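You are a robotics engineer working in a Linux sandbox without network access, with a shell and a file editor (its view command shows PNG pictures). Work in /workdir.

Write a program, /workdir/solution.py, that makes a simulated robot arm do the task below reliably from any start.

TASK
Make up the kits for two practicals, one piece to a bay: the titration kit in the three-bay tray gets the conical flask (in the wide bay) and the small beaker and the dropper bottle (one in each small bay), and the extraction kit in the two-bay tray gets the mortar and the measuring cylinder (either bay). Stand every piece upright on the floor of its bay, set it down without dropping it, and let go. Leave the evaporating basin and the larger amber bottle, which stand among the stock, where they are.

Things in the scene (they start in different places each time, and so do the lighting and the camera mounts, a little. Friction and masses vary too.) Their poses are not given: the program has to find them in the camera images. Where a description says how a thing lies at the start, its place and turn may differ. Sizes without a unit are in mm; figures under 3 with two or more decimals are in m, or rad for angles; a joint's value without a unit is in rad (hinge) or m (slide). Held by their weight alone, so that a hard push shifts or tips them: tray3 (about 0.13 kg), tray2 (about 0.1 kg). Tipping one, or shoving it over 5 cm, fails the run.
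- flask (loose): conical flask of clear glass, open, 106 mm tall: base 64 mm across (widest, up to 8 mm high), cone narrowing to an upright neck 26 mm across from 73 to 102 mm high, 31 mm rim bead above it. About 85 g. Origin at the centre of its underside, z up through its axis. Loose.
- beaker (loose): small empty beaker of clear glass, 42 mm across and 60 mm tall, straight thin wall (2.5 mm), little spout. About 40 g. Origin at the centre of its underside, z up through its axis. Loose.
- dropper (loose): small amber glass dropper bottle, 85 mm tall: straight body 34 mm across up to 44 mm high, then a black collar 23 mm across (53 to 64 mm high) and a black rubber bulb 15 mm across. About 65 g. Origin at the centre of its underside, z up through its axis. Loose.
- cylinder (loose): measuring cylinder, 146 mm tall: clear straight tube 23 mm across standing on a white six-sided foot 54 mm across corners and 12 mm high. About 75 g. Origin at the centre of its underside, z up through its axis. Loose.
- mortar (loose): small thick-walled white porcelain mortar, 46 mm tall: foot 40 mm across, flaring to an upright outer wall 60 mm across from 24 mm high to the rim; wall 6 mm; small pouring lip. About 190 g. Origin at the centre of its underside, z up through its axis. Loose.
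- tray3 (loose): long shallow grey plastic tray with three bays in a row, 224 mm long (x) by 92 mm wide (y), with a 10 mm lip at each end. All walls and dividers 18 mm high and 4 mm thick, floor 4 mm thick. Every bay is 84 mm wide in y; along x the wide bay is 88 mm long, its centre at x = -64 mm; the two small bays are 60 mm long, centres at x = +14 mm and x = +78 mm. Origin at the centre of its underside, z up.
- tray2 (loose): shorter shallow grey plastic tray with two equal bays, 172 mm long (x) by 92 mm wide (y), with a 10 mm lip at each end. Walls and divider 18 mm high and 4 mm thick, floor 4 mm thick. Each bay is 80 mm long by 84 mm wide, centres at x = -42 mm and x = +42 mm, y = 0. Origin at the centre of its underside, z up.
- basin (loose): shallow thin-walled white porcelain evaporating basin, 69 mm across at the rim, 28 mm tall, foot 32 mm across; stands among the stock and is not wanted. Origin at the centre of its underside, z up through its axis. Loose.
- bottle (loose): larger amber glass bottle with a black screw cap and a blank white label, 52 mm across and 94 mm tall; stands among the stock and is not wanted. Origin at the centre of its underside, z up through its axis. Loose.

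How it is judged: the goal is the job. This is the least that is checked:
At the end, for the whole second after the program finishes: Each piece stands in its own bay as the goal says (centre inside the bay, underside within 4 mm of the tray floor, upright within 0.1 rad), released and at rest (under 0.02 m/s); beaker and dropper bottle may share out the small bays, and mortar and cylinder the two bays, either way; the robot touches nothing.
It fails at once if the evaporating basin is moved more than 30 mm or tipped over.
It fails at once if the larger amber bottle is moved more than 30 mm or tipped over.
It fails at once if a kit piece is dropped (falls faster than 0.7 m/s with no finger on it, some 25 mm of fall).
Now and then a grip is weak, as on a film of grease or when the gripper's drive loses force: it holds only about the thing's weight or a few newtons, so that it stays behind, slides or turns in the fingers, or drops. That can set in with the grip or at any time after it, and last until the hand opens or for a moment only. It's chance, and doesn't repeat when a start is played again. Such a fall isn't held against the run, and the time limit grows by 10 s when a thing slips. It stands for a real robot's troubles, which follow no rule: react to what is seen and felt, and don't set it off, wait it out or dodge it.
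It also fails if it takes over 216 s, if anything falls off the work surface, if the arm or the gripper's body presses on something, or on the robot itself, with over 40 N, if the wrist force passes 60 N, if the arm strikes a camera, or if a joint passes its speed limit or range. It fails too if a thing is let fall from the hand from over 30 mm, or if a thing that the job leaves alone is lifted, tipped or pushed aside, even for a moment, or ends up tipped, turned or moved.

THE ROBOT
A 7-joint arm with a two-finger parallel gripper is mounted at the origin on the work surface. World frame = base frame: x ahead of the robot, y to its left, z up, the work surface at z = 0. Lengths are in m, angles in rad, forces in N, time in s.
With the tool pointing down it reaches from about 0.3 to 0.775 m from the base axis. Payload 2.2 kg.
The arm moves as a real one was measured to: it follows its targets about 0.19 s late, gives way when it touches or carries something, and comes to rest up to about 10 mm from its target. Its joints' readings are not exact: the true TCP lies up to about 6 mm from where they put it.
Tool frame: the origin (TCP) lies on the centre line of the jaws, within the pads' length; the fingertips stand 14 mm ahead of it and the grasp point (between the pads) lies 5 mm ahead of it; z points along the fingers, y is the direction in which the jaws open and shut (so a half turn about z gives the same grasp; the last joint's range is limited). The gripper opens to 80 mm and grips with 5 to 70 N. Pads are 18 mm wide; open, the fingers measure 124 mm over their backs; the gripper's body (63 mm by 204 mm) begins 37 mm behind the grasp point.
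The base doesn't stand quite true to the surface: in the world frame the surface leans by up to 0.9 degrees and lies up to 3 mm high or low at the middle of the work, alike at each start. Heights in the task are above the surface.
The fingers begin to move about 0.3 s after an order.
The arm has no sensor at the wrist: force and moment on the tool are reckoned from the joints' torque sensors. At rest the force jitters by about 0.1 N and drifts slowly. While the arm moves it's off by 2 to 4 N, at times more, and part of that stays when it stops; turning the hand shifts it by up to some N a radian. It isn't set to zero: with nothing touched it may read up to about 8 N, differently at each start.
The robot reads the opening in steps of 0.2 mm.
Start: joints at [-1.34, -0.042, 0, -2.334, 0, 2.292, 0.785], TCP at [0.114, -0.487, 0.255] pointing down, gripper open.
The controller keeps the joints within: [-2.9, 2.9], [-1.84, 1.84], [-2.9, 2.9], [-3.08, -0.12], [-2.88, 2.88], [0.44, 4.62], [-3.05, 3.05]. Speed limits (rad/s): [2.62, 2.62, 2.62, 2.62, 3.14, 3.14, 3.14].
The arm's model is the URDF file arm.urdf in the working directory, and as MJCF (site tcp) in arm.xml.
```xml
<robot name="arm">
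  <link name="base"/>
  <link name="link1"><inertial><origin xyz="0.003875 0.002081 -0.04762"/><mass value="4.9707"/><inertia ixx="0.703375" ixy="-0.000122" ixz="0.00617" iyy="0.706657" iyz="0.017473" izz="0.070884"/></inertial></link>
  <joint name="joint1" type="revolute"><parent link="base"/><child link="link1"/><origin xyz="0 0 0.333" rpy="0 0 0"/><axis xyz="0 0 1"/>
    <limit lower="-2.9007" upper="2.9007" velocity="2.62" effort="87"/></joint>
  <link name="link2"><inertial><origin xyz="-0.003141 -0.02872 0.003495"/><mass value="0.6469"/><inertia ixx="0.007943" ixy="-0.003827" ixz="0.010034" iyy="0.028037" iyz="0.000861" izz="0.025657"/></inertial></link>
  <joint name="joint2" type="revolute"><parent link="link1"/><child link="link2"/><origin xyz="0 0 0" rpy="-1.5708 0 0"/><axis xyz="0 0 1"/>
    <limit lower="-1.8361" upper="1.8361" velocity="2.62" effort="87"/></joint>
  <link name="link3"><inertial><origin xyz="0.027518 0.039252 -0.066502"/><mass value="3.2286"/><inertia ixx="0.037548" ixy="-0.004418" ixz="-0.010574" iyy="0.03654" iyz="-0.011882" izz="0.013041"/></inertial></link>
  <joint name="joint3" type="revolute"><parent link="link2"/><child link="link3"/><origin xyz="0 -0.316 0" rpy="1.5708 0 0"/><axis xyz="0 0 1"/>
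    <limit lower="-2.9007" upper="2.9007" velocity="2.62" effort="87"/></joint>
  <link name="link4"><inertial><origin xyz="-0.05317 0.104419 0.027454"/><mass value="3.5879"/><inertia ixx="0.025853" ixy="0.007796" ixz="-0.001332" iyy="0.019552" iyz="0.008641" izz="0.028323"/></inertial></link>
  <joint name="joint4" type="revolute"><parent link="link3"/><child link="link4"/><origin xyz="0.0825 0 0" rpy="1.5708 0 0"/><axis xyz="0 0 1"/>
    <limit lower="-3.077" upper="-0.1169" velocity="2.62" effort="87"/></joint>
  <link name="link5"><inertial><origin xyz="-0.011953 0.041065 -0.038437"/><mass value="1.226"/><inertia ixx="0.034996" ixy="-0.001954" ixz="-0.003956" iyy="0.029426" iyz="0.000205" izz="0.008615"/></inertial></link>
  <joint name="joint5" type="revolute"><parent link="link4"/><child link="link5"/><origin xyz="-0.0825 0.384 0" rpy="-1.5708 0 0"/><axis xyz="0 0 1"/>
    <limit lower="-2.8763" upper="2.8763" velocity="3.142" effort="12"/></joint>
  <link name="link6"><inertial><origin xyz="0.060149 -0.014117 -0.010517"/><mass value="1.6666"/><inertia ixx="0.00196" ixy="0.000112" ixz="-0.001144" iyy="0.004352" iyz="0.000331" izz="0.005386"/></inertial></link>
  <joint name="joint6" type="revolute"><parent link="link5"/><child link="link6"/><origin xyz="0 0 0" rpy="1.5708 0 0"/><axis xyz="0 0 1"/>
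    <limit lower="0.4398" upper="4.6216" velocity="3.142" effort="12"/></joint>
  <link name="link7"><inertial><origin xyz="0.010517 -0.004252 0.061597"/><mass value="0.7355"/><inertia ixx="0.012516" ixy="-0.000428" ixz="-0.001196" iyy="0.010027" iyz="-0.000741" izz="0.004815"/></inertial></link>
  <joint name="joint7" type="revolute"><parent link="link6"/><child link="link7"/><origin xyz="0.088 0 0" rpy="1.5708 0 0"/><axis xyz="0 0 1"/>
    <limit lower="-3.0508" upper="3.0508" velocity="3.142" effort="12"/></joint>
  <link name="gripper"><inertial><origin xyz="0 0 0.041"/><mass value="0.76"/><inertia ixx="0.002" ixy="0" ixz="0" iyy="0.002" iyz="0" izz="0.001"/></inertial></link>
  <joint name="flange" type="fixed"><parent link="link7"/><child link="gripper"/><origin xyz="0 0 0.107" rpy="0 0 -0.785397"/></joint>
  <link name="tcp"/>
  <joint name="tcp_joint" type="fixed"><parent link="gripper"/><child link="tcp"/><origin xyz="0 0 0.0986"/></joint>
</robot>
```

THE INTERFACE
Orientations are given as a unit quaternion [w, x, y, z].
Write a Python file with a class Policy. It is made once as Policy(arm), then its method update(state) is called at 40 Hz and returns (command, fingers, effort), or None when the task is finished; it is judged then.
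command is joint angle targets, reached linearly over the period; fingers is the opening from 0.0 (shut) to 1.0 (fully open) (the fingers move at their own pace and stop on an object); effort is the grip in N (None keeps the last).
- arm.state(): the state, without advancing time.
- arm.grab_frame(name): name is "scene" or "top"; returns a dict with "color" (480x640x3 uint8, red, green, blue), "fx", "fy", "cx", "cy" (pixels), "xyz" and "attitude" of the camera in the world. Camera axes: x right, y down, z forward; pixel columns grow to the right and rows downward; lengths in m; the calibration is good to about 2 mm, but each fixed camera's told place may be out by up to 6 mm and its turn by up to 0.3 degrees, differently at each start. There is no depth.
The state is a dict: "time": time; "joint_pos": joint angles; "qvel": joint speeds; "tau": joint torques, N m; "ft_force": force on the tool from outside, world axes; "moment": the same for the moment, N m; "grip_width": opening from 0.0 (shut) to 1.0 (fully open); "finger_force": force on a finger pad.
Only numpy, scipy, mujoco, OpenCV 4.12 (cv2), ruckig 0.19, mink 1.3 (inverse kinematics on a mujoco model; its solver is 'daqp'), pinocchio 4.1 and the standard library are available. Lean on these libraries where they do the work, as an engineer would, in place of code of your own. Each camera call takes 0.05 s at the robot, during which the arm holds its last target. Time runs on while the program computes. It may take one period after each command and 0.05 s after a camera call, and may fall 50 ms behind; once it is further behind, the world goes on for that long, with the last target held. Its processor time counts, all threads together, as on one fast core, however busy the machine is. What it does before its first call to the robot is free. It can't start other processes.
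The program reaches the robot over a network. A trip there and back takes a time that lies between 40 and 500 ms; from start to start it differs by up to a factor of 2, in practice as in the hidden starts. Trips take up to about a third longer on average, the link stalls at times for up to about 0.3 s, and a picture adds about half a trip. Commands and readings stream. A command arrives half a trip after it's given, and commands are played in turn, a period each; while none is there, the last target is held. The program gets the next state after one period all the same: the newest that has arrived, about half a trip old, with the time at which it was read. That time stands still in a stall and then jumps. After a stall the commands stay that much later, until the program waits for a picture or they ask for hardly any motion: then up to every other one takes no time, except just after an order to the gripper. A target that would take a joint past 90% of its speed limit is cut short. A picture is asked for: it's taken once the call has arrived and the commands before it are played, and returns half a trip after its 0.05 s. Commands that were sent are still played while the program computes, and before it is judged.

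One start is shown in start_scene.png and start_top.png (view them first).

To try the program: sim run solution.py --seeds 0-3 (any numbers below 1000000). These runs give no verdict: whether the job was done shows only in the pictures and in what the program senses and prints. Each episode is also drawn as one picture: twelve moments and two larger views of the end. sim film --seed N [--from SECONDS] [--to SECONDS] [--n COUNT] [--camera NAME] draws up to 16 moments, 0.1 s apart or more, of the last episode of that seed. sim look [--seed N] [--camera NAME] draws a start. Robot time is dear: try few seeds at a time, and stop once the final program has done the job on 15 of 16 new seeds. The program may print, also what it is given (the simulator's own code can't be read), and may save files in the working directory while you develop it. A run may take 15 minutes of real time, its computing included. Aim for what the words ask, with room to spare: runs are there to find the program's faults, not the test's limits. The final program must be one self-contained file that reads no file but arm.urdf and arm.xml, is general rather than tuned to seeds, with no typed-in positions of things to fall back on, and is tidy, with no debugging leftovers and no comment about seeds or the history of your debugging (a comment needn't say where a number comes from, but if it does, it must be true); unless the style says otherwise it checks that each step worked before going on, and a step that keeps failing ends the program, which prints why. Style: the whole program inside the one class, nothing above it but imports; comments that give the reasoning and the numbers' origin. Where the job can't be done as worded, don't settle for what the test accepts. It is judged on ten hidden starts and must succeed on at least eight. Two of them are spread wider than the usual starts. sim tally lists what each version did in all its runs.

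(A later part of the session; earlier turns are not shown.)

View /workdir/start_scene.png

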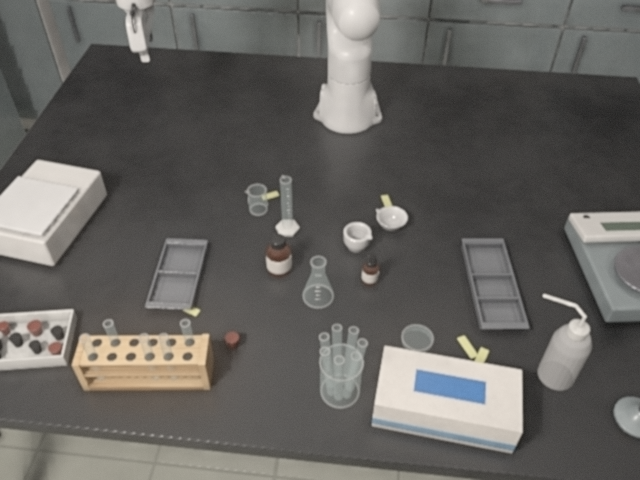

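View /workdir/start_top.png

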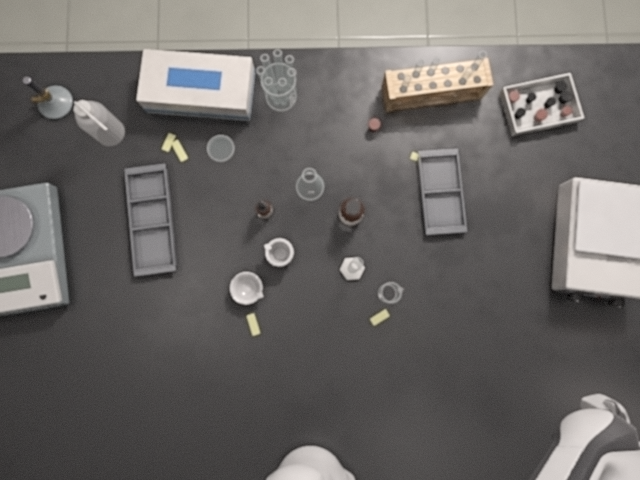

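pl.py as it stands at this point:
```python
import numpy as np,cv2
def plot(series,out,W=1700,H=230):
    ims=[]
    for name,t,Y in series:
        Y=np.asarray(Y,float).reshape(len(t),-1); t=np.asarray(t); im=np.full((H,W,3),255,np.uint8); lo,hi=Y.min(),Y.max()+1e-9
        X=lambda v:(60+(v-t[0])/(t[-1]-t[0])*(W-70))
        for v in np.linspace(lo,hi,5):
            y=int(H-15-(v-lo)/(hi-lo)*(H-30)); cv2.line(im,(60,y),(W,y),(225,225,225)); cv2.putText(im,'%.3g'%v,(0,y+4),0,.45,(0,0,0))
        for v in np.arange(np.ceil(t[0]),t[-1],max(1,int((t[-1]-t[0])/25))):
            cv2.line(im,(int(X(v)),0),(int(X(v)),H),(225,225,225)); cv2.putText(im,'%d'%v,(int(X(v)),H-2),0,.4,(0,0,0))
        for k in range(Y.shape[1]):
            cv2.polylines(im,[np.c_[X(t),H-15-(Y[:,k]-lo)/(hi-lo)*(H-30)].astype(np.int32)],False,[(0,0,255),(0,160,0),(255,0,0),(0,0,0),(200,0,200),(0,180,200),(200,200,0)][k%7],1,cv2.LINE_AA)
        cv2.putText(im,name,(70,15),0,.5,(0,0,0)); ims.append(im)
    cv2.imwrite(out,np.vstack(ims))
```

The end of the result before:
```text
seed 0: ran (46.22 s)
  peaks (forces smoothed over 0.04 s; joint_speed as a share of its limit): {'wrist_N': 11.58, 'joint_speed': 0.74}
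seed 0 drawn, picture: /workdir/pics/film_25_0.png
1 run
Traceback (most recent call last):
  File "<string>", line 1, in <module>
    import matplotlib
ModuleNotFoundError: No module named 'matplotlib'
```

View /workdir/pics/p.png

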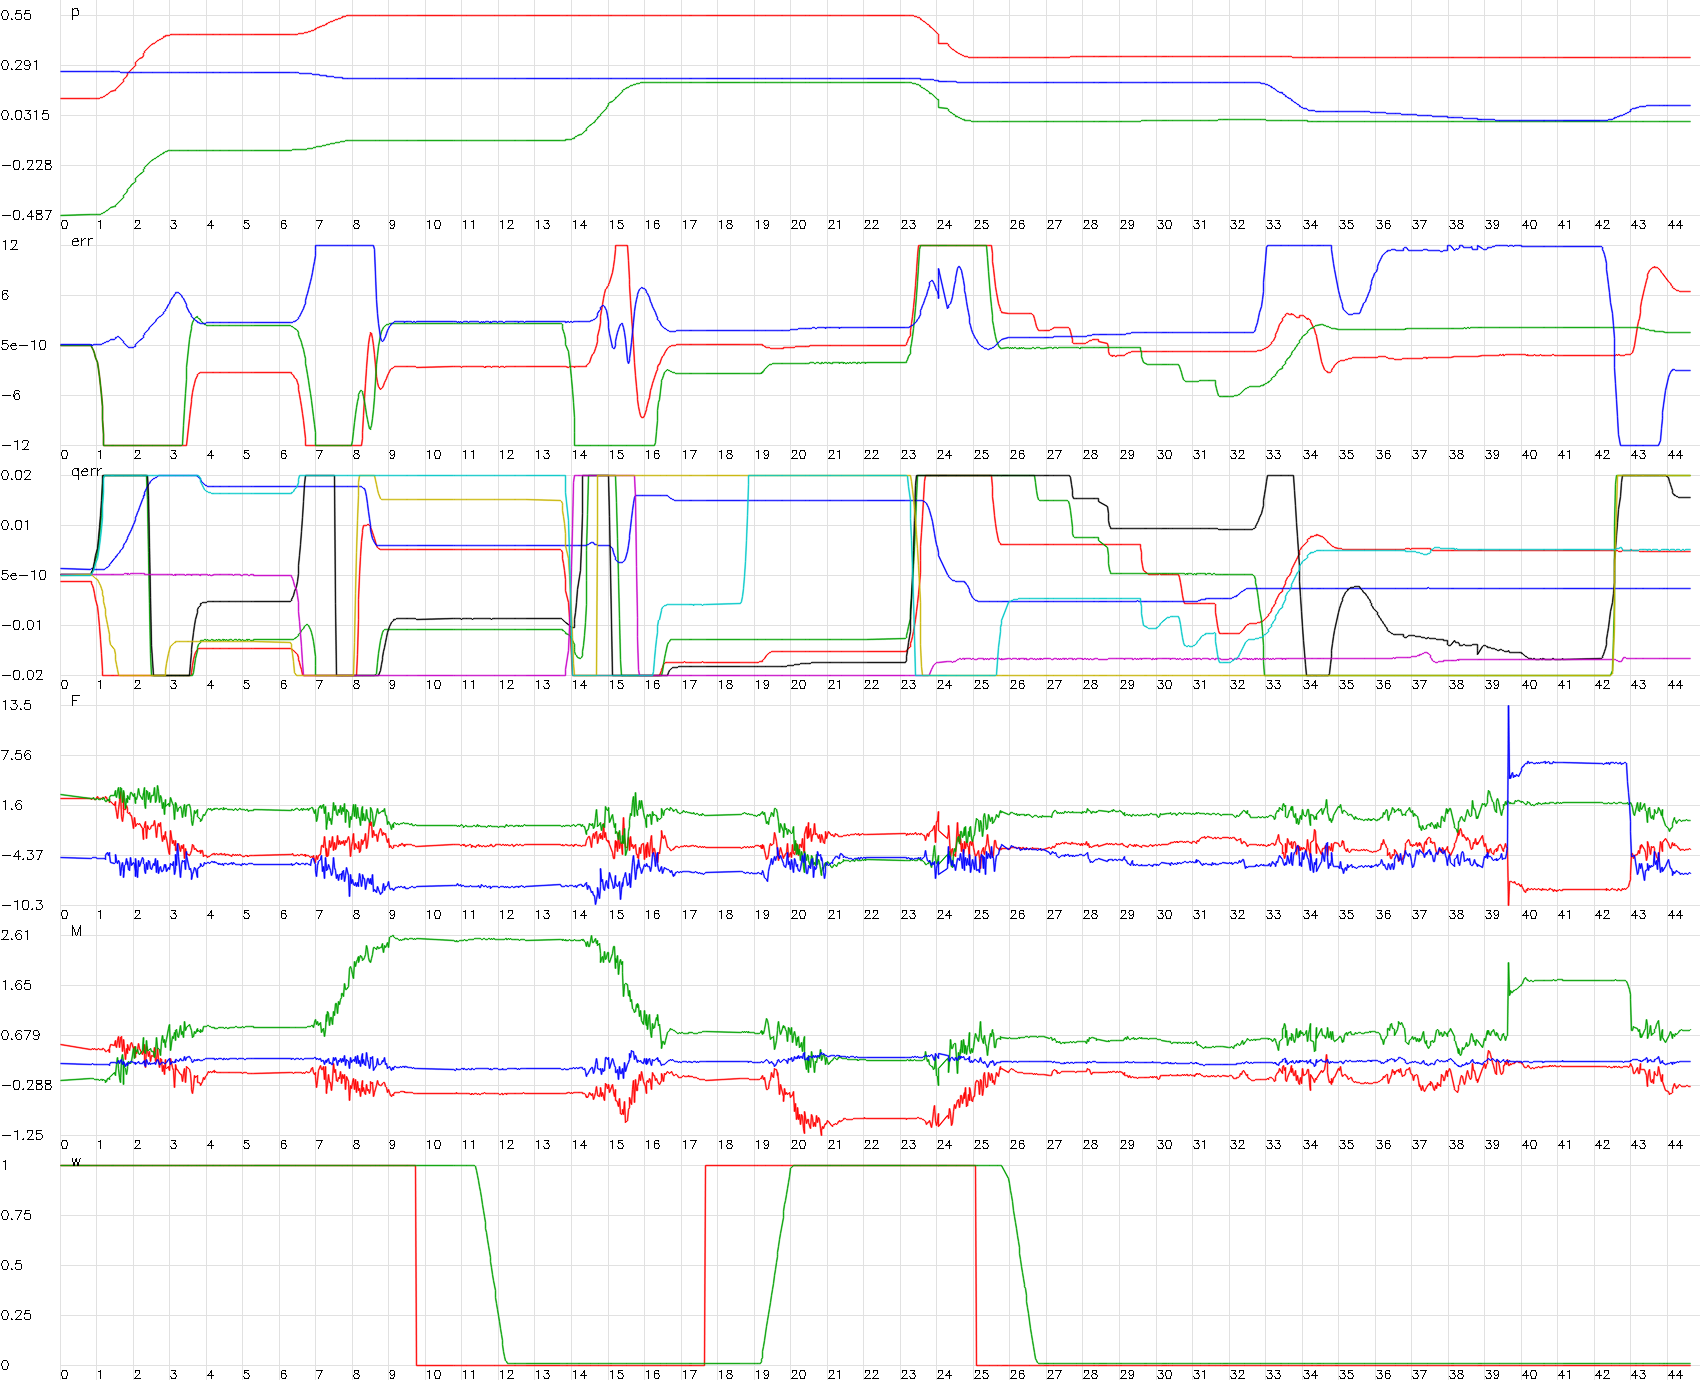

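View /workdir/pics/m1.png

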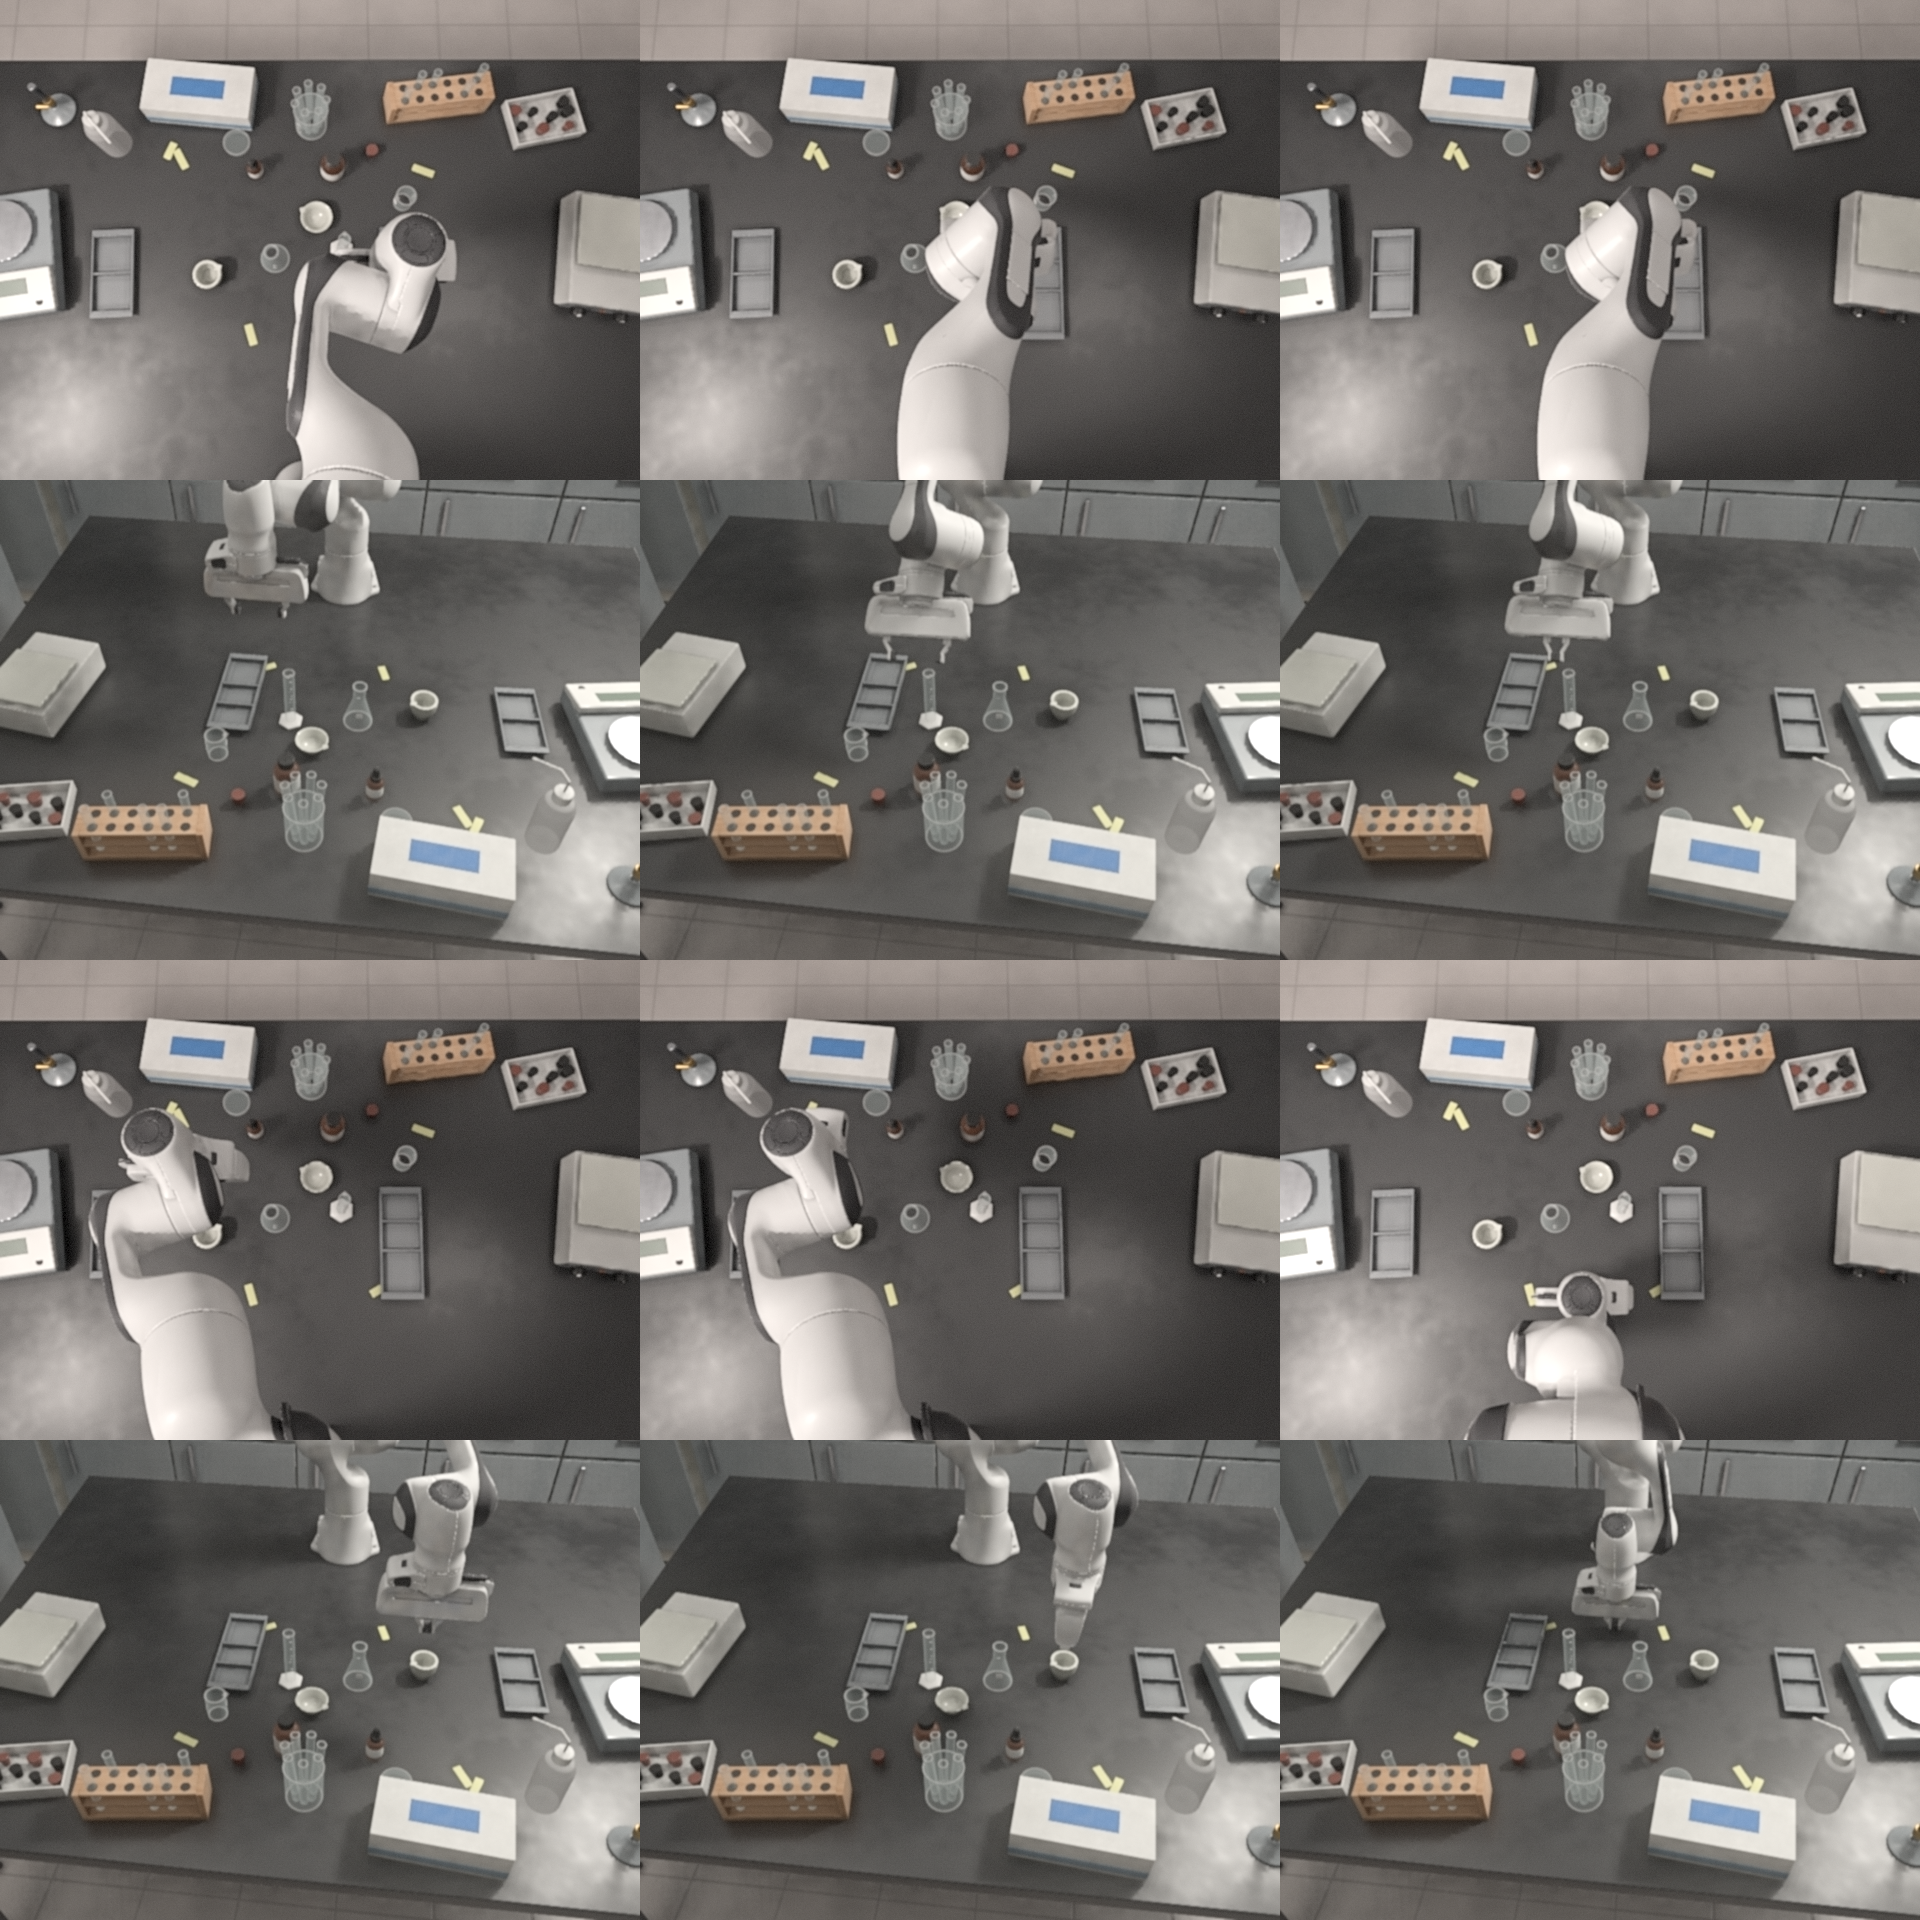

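```bash
cd /workdir; cat > idn.py <<'E'
import pickle,numpy as np,cv2,mujoco
from pl import plot
from scipy.spatial.transform import Rotation as Rot
np.set_printoptions(precision=3,suppress=True,linewidth=170)
L,P=pickle.load(open('data/exp1.pkl','rb'))
g=lambda k:np.array([l[k] for l in L]); t=g('time'); q=g('joint_pos'); c=g('cmd'); v=g('qvel')
m=mujoco.MjModel.from_xml_path('arm.xml'); d=mujoco.MjData(m)
def J(q):
    d.qpos[:]=q; mujoco.mj_forward(m,d); a=np.zeros((3,7)); b=a.copy(); mujoco.mj_jacSite(m,d,a,b,0); return np.vstack([a,b])
for T in (4.6,9.6,17.2,22,26.3,29.3,32.4,35.4,37,38.5,39.3,41,44.4):
    i=np.searchsorted(t,T); j=J(q[i]); e=c[i]-q[i]
    K=np.diag([40,30,50,25,35,25,10])+j.T@np.diag([750,750,750,15,15,15])@j
    print(T,'e',e*1e3,'x',j@e*1e3,'tau',K@e)
print(np.unique(np.diff(t).round(3),return_counts=True))
i=np.searchsorted(t,39.4); print(np.c_[t,g('pm'),g('p')[:,2]*1e3,g('pm')[:,2]*1e3,g('ft_force')][i:i+25])
print(g('grip_width').min())
ims=[cv2.resize(P[k]['scene']['color'][y:y+190,x:x+150,::-1],None,fx=4,fy=4,interpolation=cv2.INTER_CUBIC) for k,x,y in((1,185,0),(2,205,20),(4,365,30))]
im2=[cv2.resize(P[k]['top']['color'][y:y+150,x:x+150,::-1],None,fx=4,fy=4,interpolation=cv2.INTER_CUBIC) for k,x,y in((1,330,180),(4,110,120),(6,230,270))]
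cv2.imwrite('pics/m1.png',np.vstack([np.hstack(ims),np.hstack(im2)]))
E
python idn.py
```

View /workdir/pics/m1.png

```text
4.6 e [ 14.765  12.984 -17.672   5.363  -0.007  13.306 -16.275] x [ 3.323 -2.272 -2.65   0.511 -6.161 13.537] tau [ 0.401  1.006 -1.067  0.544 -0.188  0.844 -0.366]
9.6 e [ -5.166  10.893  -5.955   8.767  30.397 -15.027 -33.746] x [ 2.574 -2.516 -2.841  3.831 -9.474 -1.78 ] tau [-1.078  1.14  -1.163  0.293  1.043 -0.434 -0.278]
17.2 e [ 17.412  12.839 -14.841  18.376  20.555 -23.248   5.987] x [  0.036   3.313  -1.738   5.134  20.698 -17.144] tau [ 1.801  1.322  0.43  -0.025  1.234 -0.781  0.317]
22 e [ 15.347  12.839 -14.841  17.579  20.53  -23.203 -22.539] x [ 0.146  2.073 -2.08   4.222 21.545  9.341] tau [ 1.587  1.514  0.277 -0.266  0.88  -0.867 -0.366]
26.3 e [ -6.127 -22.283   5.229 -27.034  16.791  27.034   4.755] x [ -3.735   0.488  -0.835   8.791 -22.29  -18.881] tau [-0.407 -0.425  0.039 -1.856  0.917  0.378  0.331]
29.3 e [-6.136 -0.303  5.24  -9.331 16.794 24.566  4.694] x [  0.878   0.432  -1.464   8.675 -15.545 -18.881] tau [-0.42   0.038  0.032 -0.13   0.91   0.891  0.33 ]
32.4 e [10.288 -0.101  2.823 -9.156 16.796 24.113 13.514] x [  0.822   5.329  -1.505   9.592 -15.125 -13.468] tau [ 1.549  0.062  0.9   -0.155  1.091  0.88   0.337]
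35.4 e [-5.148 20.186  2.661  2.427 16.704 27.918 -4.982] x [  1.562  -1.741  -3.736   2.408 -10.144 -14.108] tau [-0.849  1.048 -0.549  0.32   0.886  0.846  0.162]
37 e [-5.235 54.609  2.643 12.106 16.367 51.263 -4.726] x [  1.93   -1.791 -11.199   2.212  -8.747 -14.168] tau [-0.866  3.85  -0.578 -0.327  0.887  0.982  0.165]
38.5 e [-4.919 56.054  2.641 14.042 16.964 51.209 -5.153] x [  1.72   -1.896 -11.655   1.428  -9.192 -14.136] tau [-0.879  4.023 -0.635 -0.218  0.931  0.926  0.16 ]
39.3 e [-4.9   56.501  2.634 14.901 16.896 51.245 -5.091] x [  1.605  -1.963 -11.842   1.026  -9.645 -14.159] tau [-0.895  4.092 -0.671 -0.157  0.942  0.905  0.161]
41 e [-4.882 55.149  2.645 16.807 16.875 44.385 -5.102] x [  1.542  -2.023 -11.74    0.695  -6.046 -14.109] tau [-0.908  4.092 -0.696 -0.137  0.95   0.669  0.161]
44.4 e [ -4.699 -26.064   2.64  -15.464  16.75  -21.026  -5.018] x [ -6.391  -1.613   3.174   2.741  10.441 -13.596] tau [-0.791 -0.198 -0.483 -2.697  0.853 -1.453  0.154]
(array([0.   , 0.008, 0.017, 0.025, 0.033, 0.042, 0.05 , 0.058, 0.067, 0.075, 0.083, 0.092, 0.1  , 0.108, 0.133, 0.15 , 0.167, 0.175, 0.183, 0.242, 0.25 , 0.842, 0.95 ,
       1.008, 1.033, 1.05 ]), array([ 123,   70,   99, 1074,   42,   25,   19,   12,   18,   11,    4,    5,    2,    1,    1,    1,    1,    2,    1,    1,    1,    1,    2,    2,    1,    1]))
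[[ 39.425   0.329   0.002   0.016   4.1    15.988  -3.144   0.783  -4.606]
 [ 39.45    0.329   0.002   0.016   3.8    15.708  -3.402   0.393  -4.217]
 [ 39.475   0.329   0.002   0.015   3.5    15.423  -3.728   0.935  -4.845]
 [ 39.5     0.329   0.002   0.015   3.2    15.141  -3.948   1.158  -4.769]
 [ 39.525   0.329   0.002   0.015   2.9    14.849  -3.654   1.625  -4.795]
 [ 39.55    0.329   0.002   0.015   2.6    14.56   -3.473   1.59   -4.789]
 [ 39.575   0.329   0.002   0.014   2.3    14.264  -2.964   2.069  -4.772]
 [ 39.6     0.329   0.002   0.014   2.     13.974  -3.499   1.66   -4.198]
 [ 39.625   0.329   0.002   0.014   1.7    13.677  -3.492   2.153  -3.391]
 [ 39.65    0.329   0.002   0.014   1.7    13.54  -10.331   2.031  13.524]
 [ 39.675   0.329   0.002   0.014   1.7    13.584  -7.484   1.809   4.728]
 [ 39.7     0.329   0.002   0.014   1.7    13.587  -7.568   1.803   5.139]
 [ 39.717   0.329   0.002   0.014   1.7    13.581  -7.503   1.879   4.803]
 [ 39.733   0.329   0.002   0.014   1.7    13.586  -7.487   1.825   5.229]
 [ 39.758   0.329   0.002   0.014   1.7    13.584  -7.636   1.815   5.432]
 [ 39.783   0.329   0.002   0.014   1.7    13.58   -7.669   1.796   4.899]
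 [ 39.808   0.329   0.002   0.014   1.7    13.586  -7.61    1.831   4.941]
 [ 39.825   0.329   0.002   0.014   1.7    13.582  -7.508   1.917   5.149]
 [ 39.842   0.329   0.002   0.014   1.7    13.583  -7.753   2.123   5.055]
 [ 39.867   0.329   0.002   0.014   1.7    13.588  -7.832   2.055   5.177]
 [ 39.892   0.329   0.002   0.014   1.7    13.588  -7.884   2.082   5.109]
 [ 39.917   0.329   0.002   0.014   1.7    13.583  -7.773   2.131   4.986]
 [ 39.967   0.329   0.002   0.014   1.7    13.581  -8.072   2.02    5.431]
 [ 39.992   0.329   0.002   0.014   1.7    13.582  -7.925   2.047   5.763]
 [ 40.017   0.329   0.002   0.014   1.7    13.578  -8.055   1.936   5.971]]
0.006559006211180125
```

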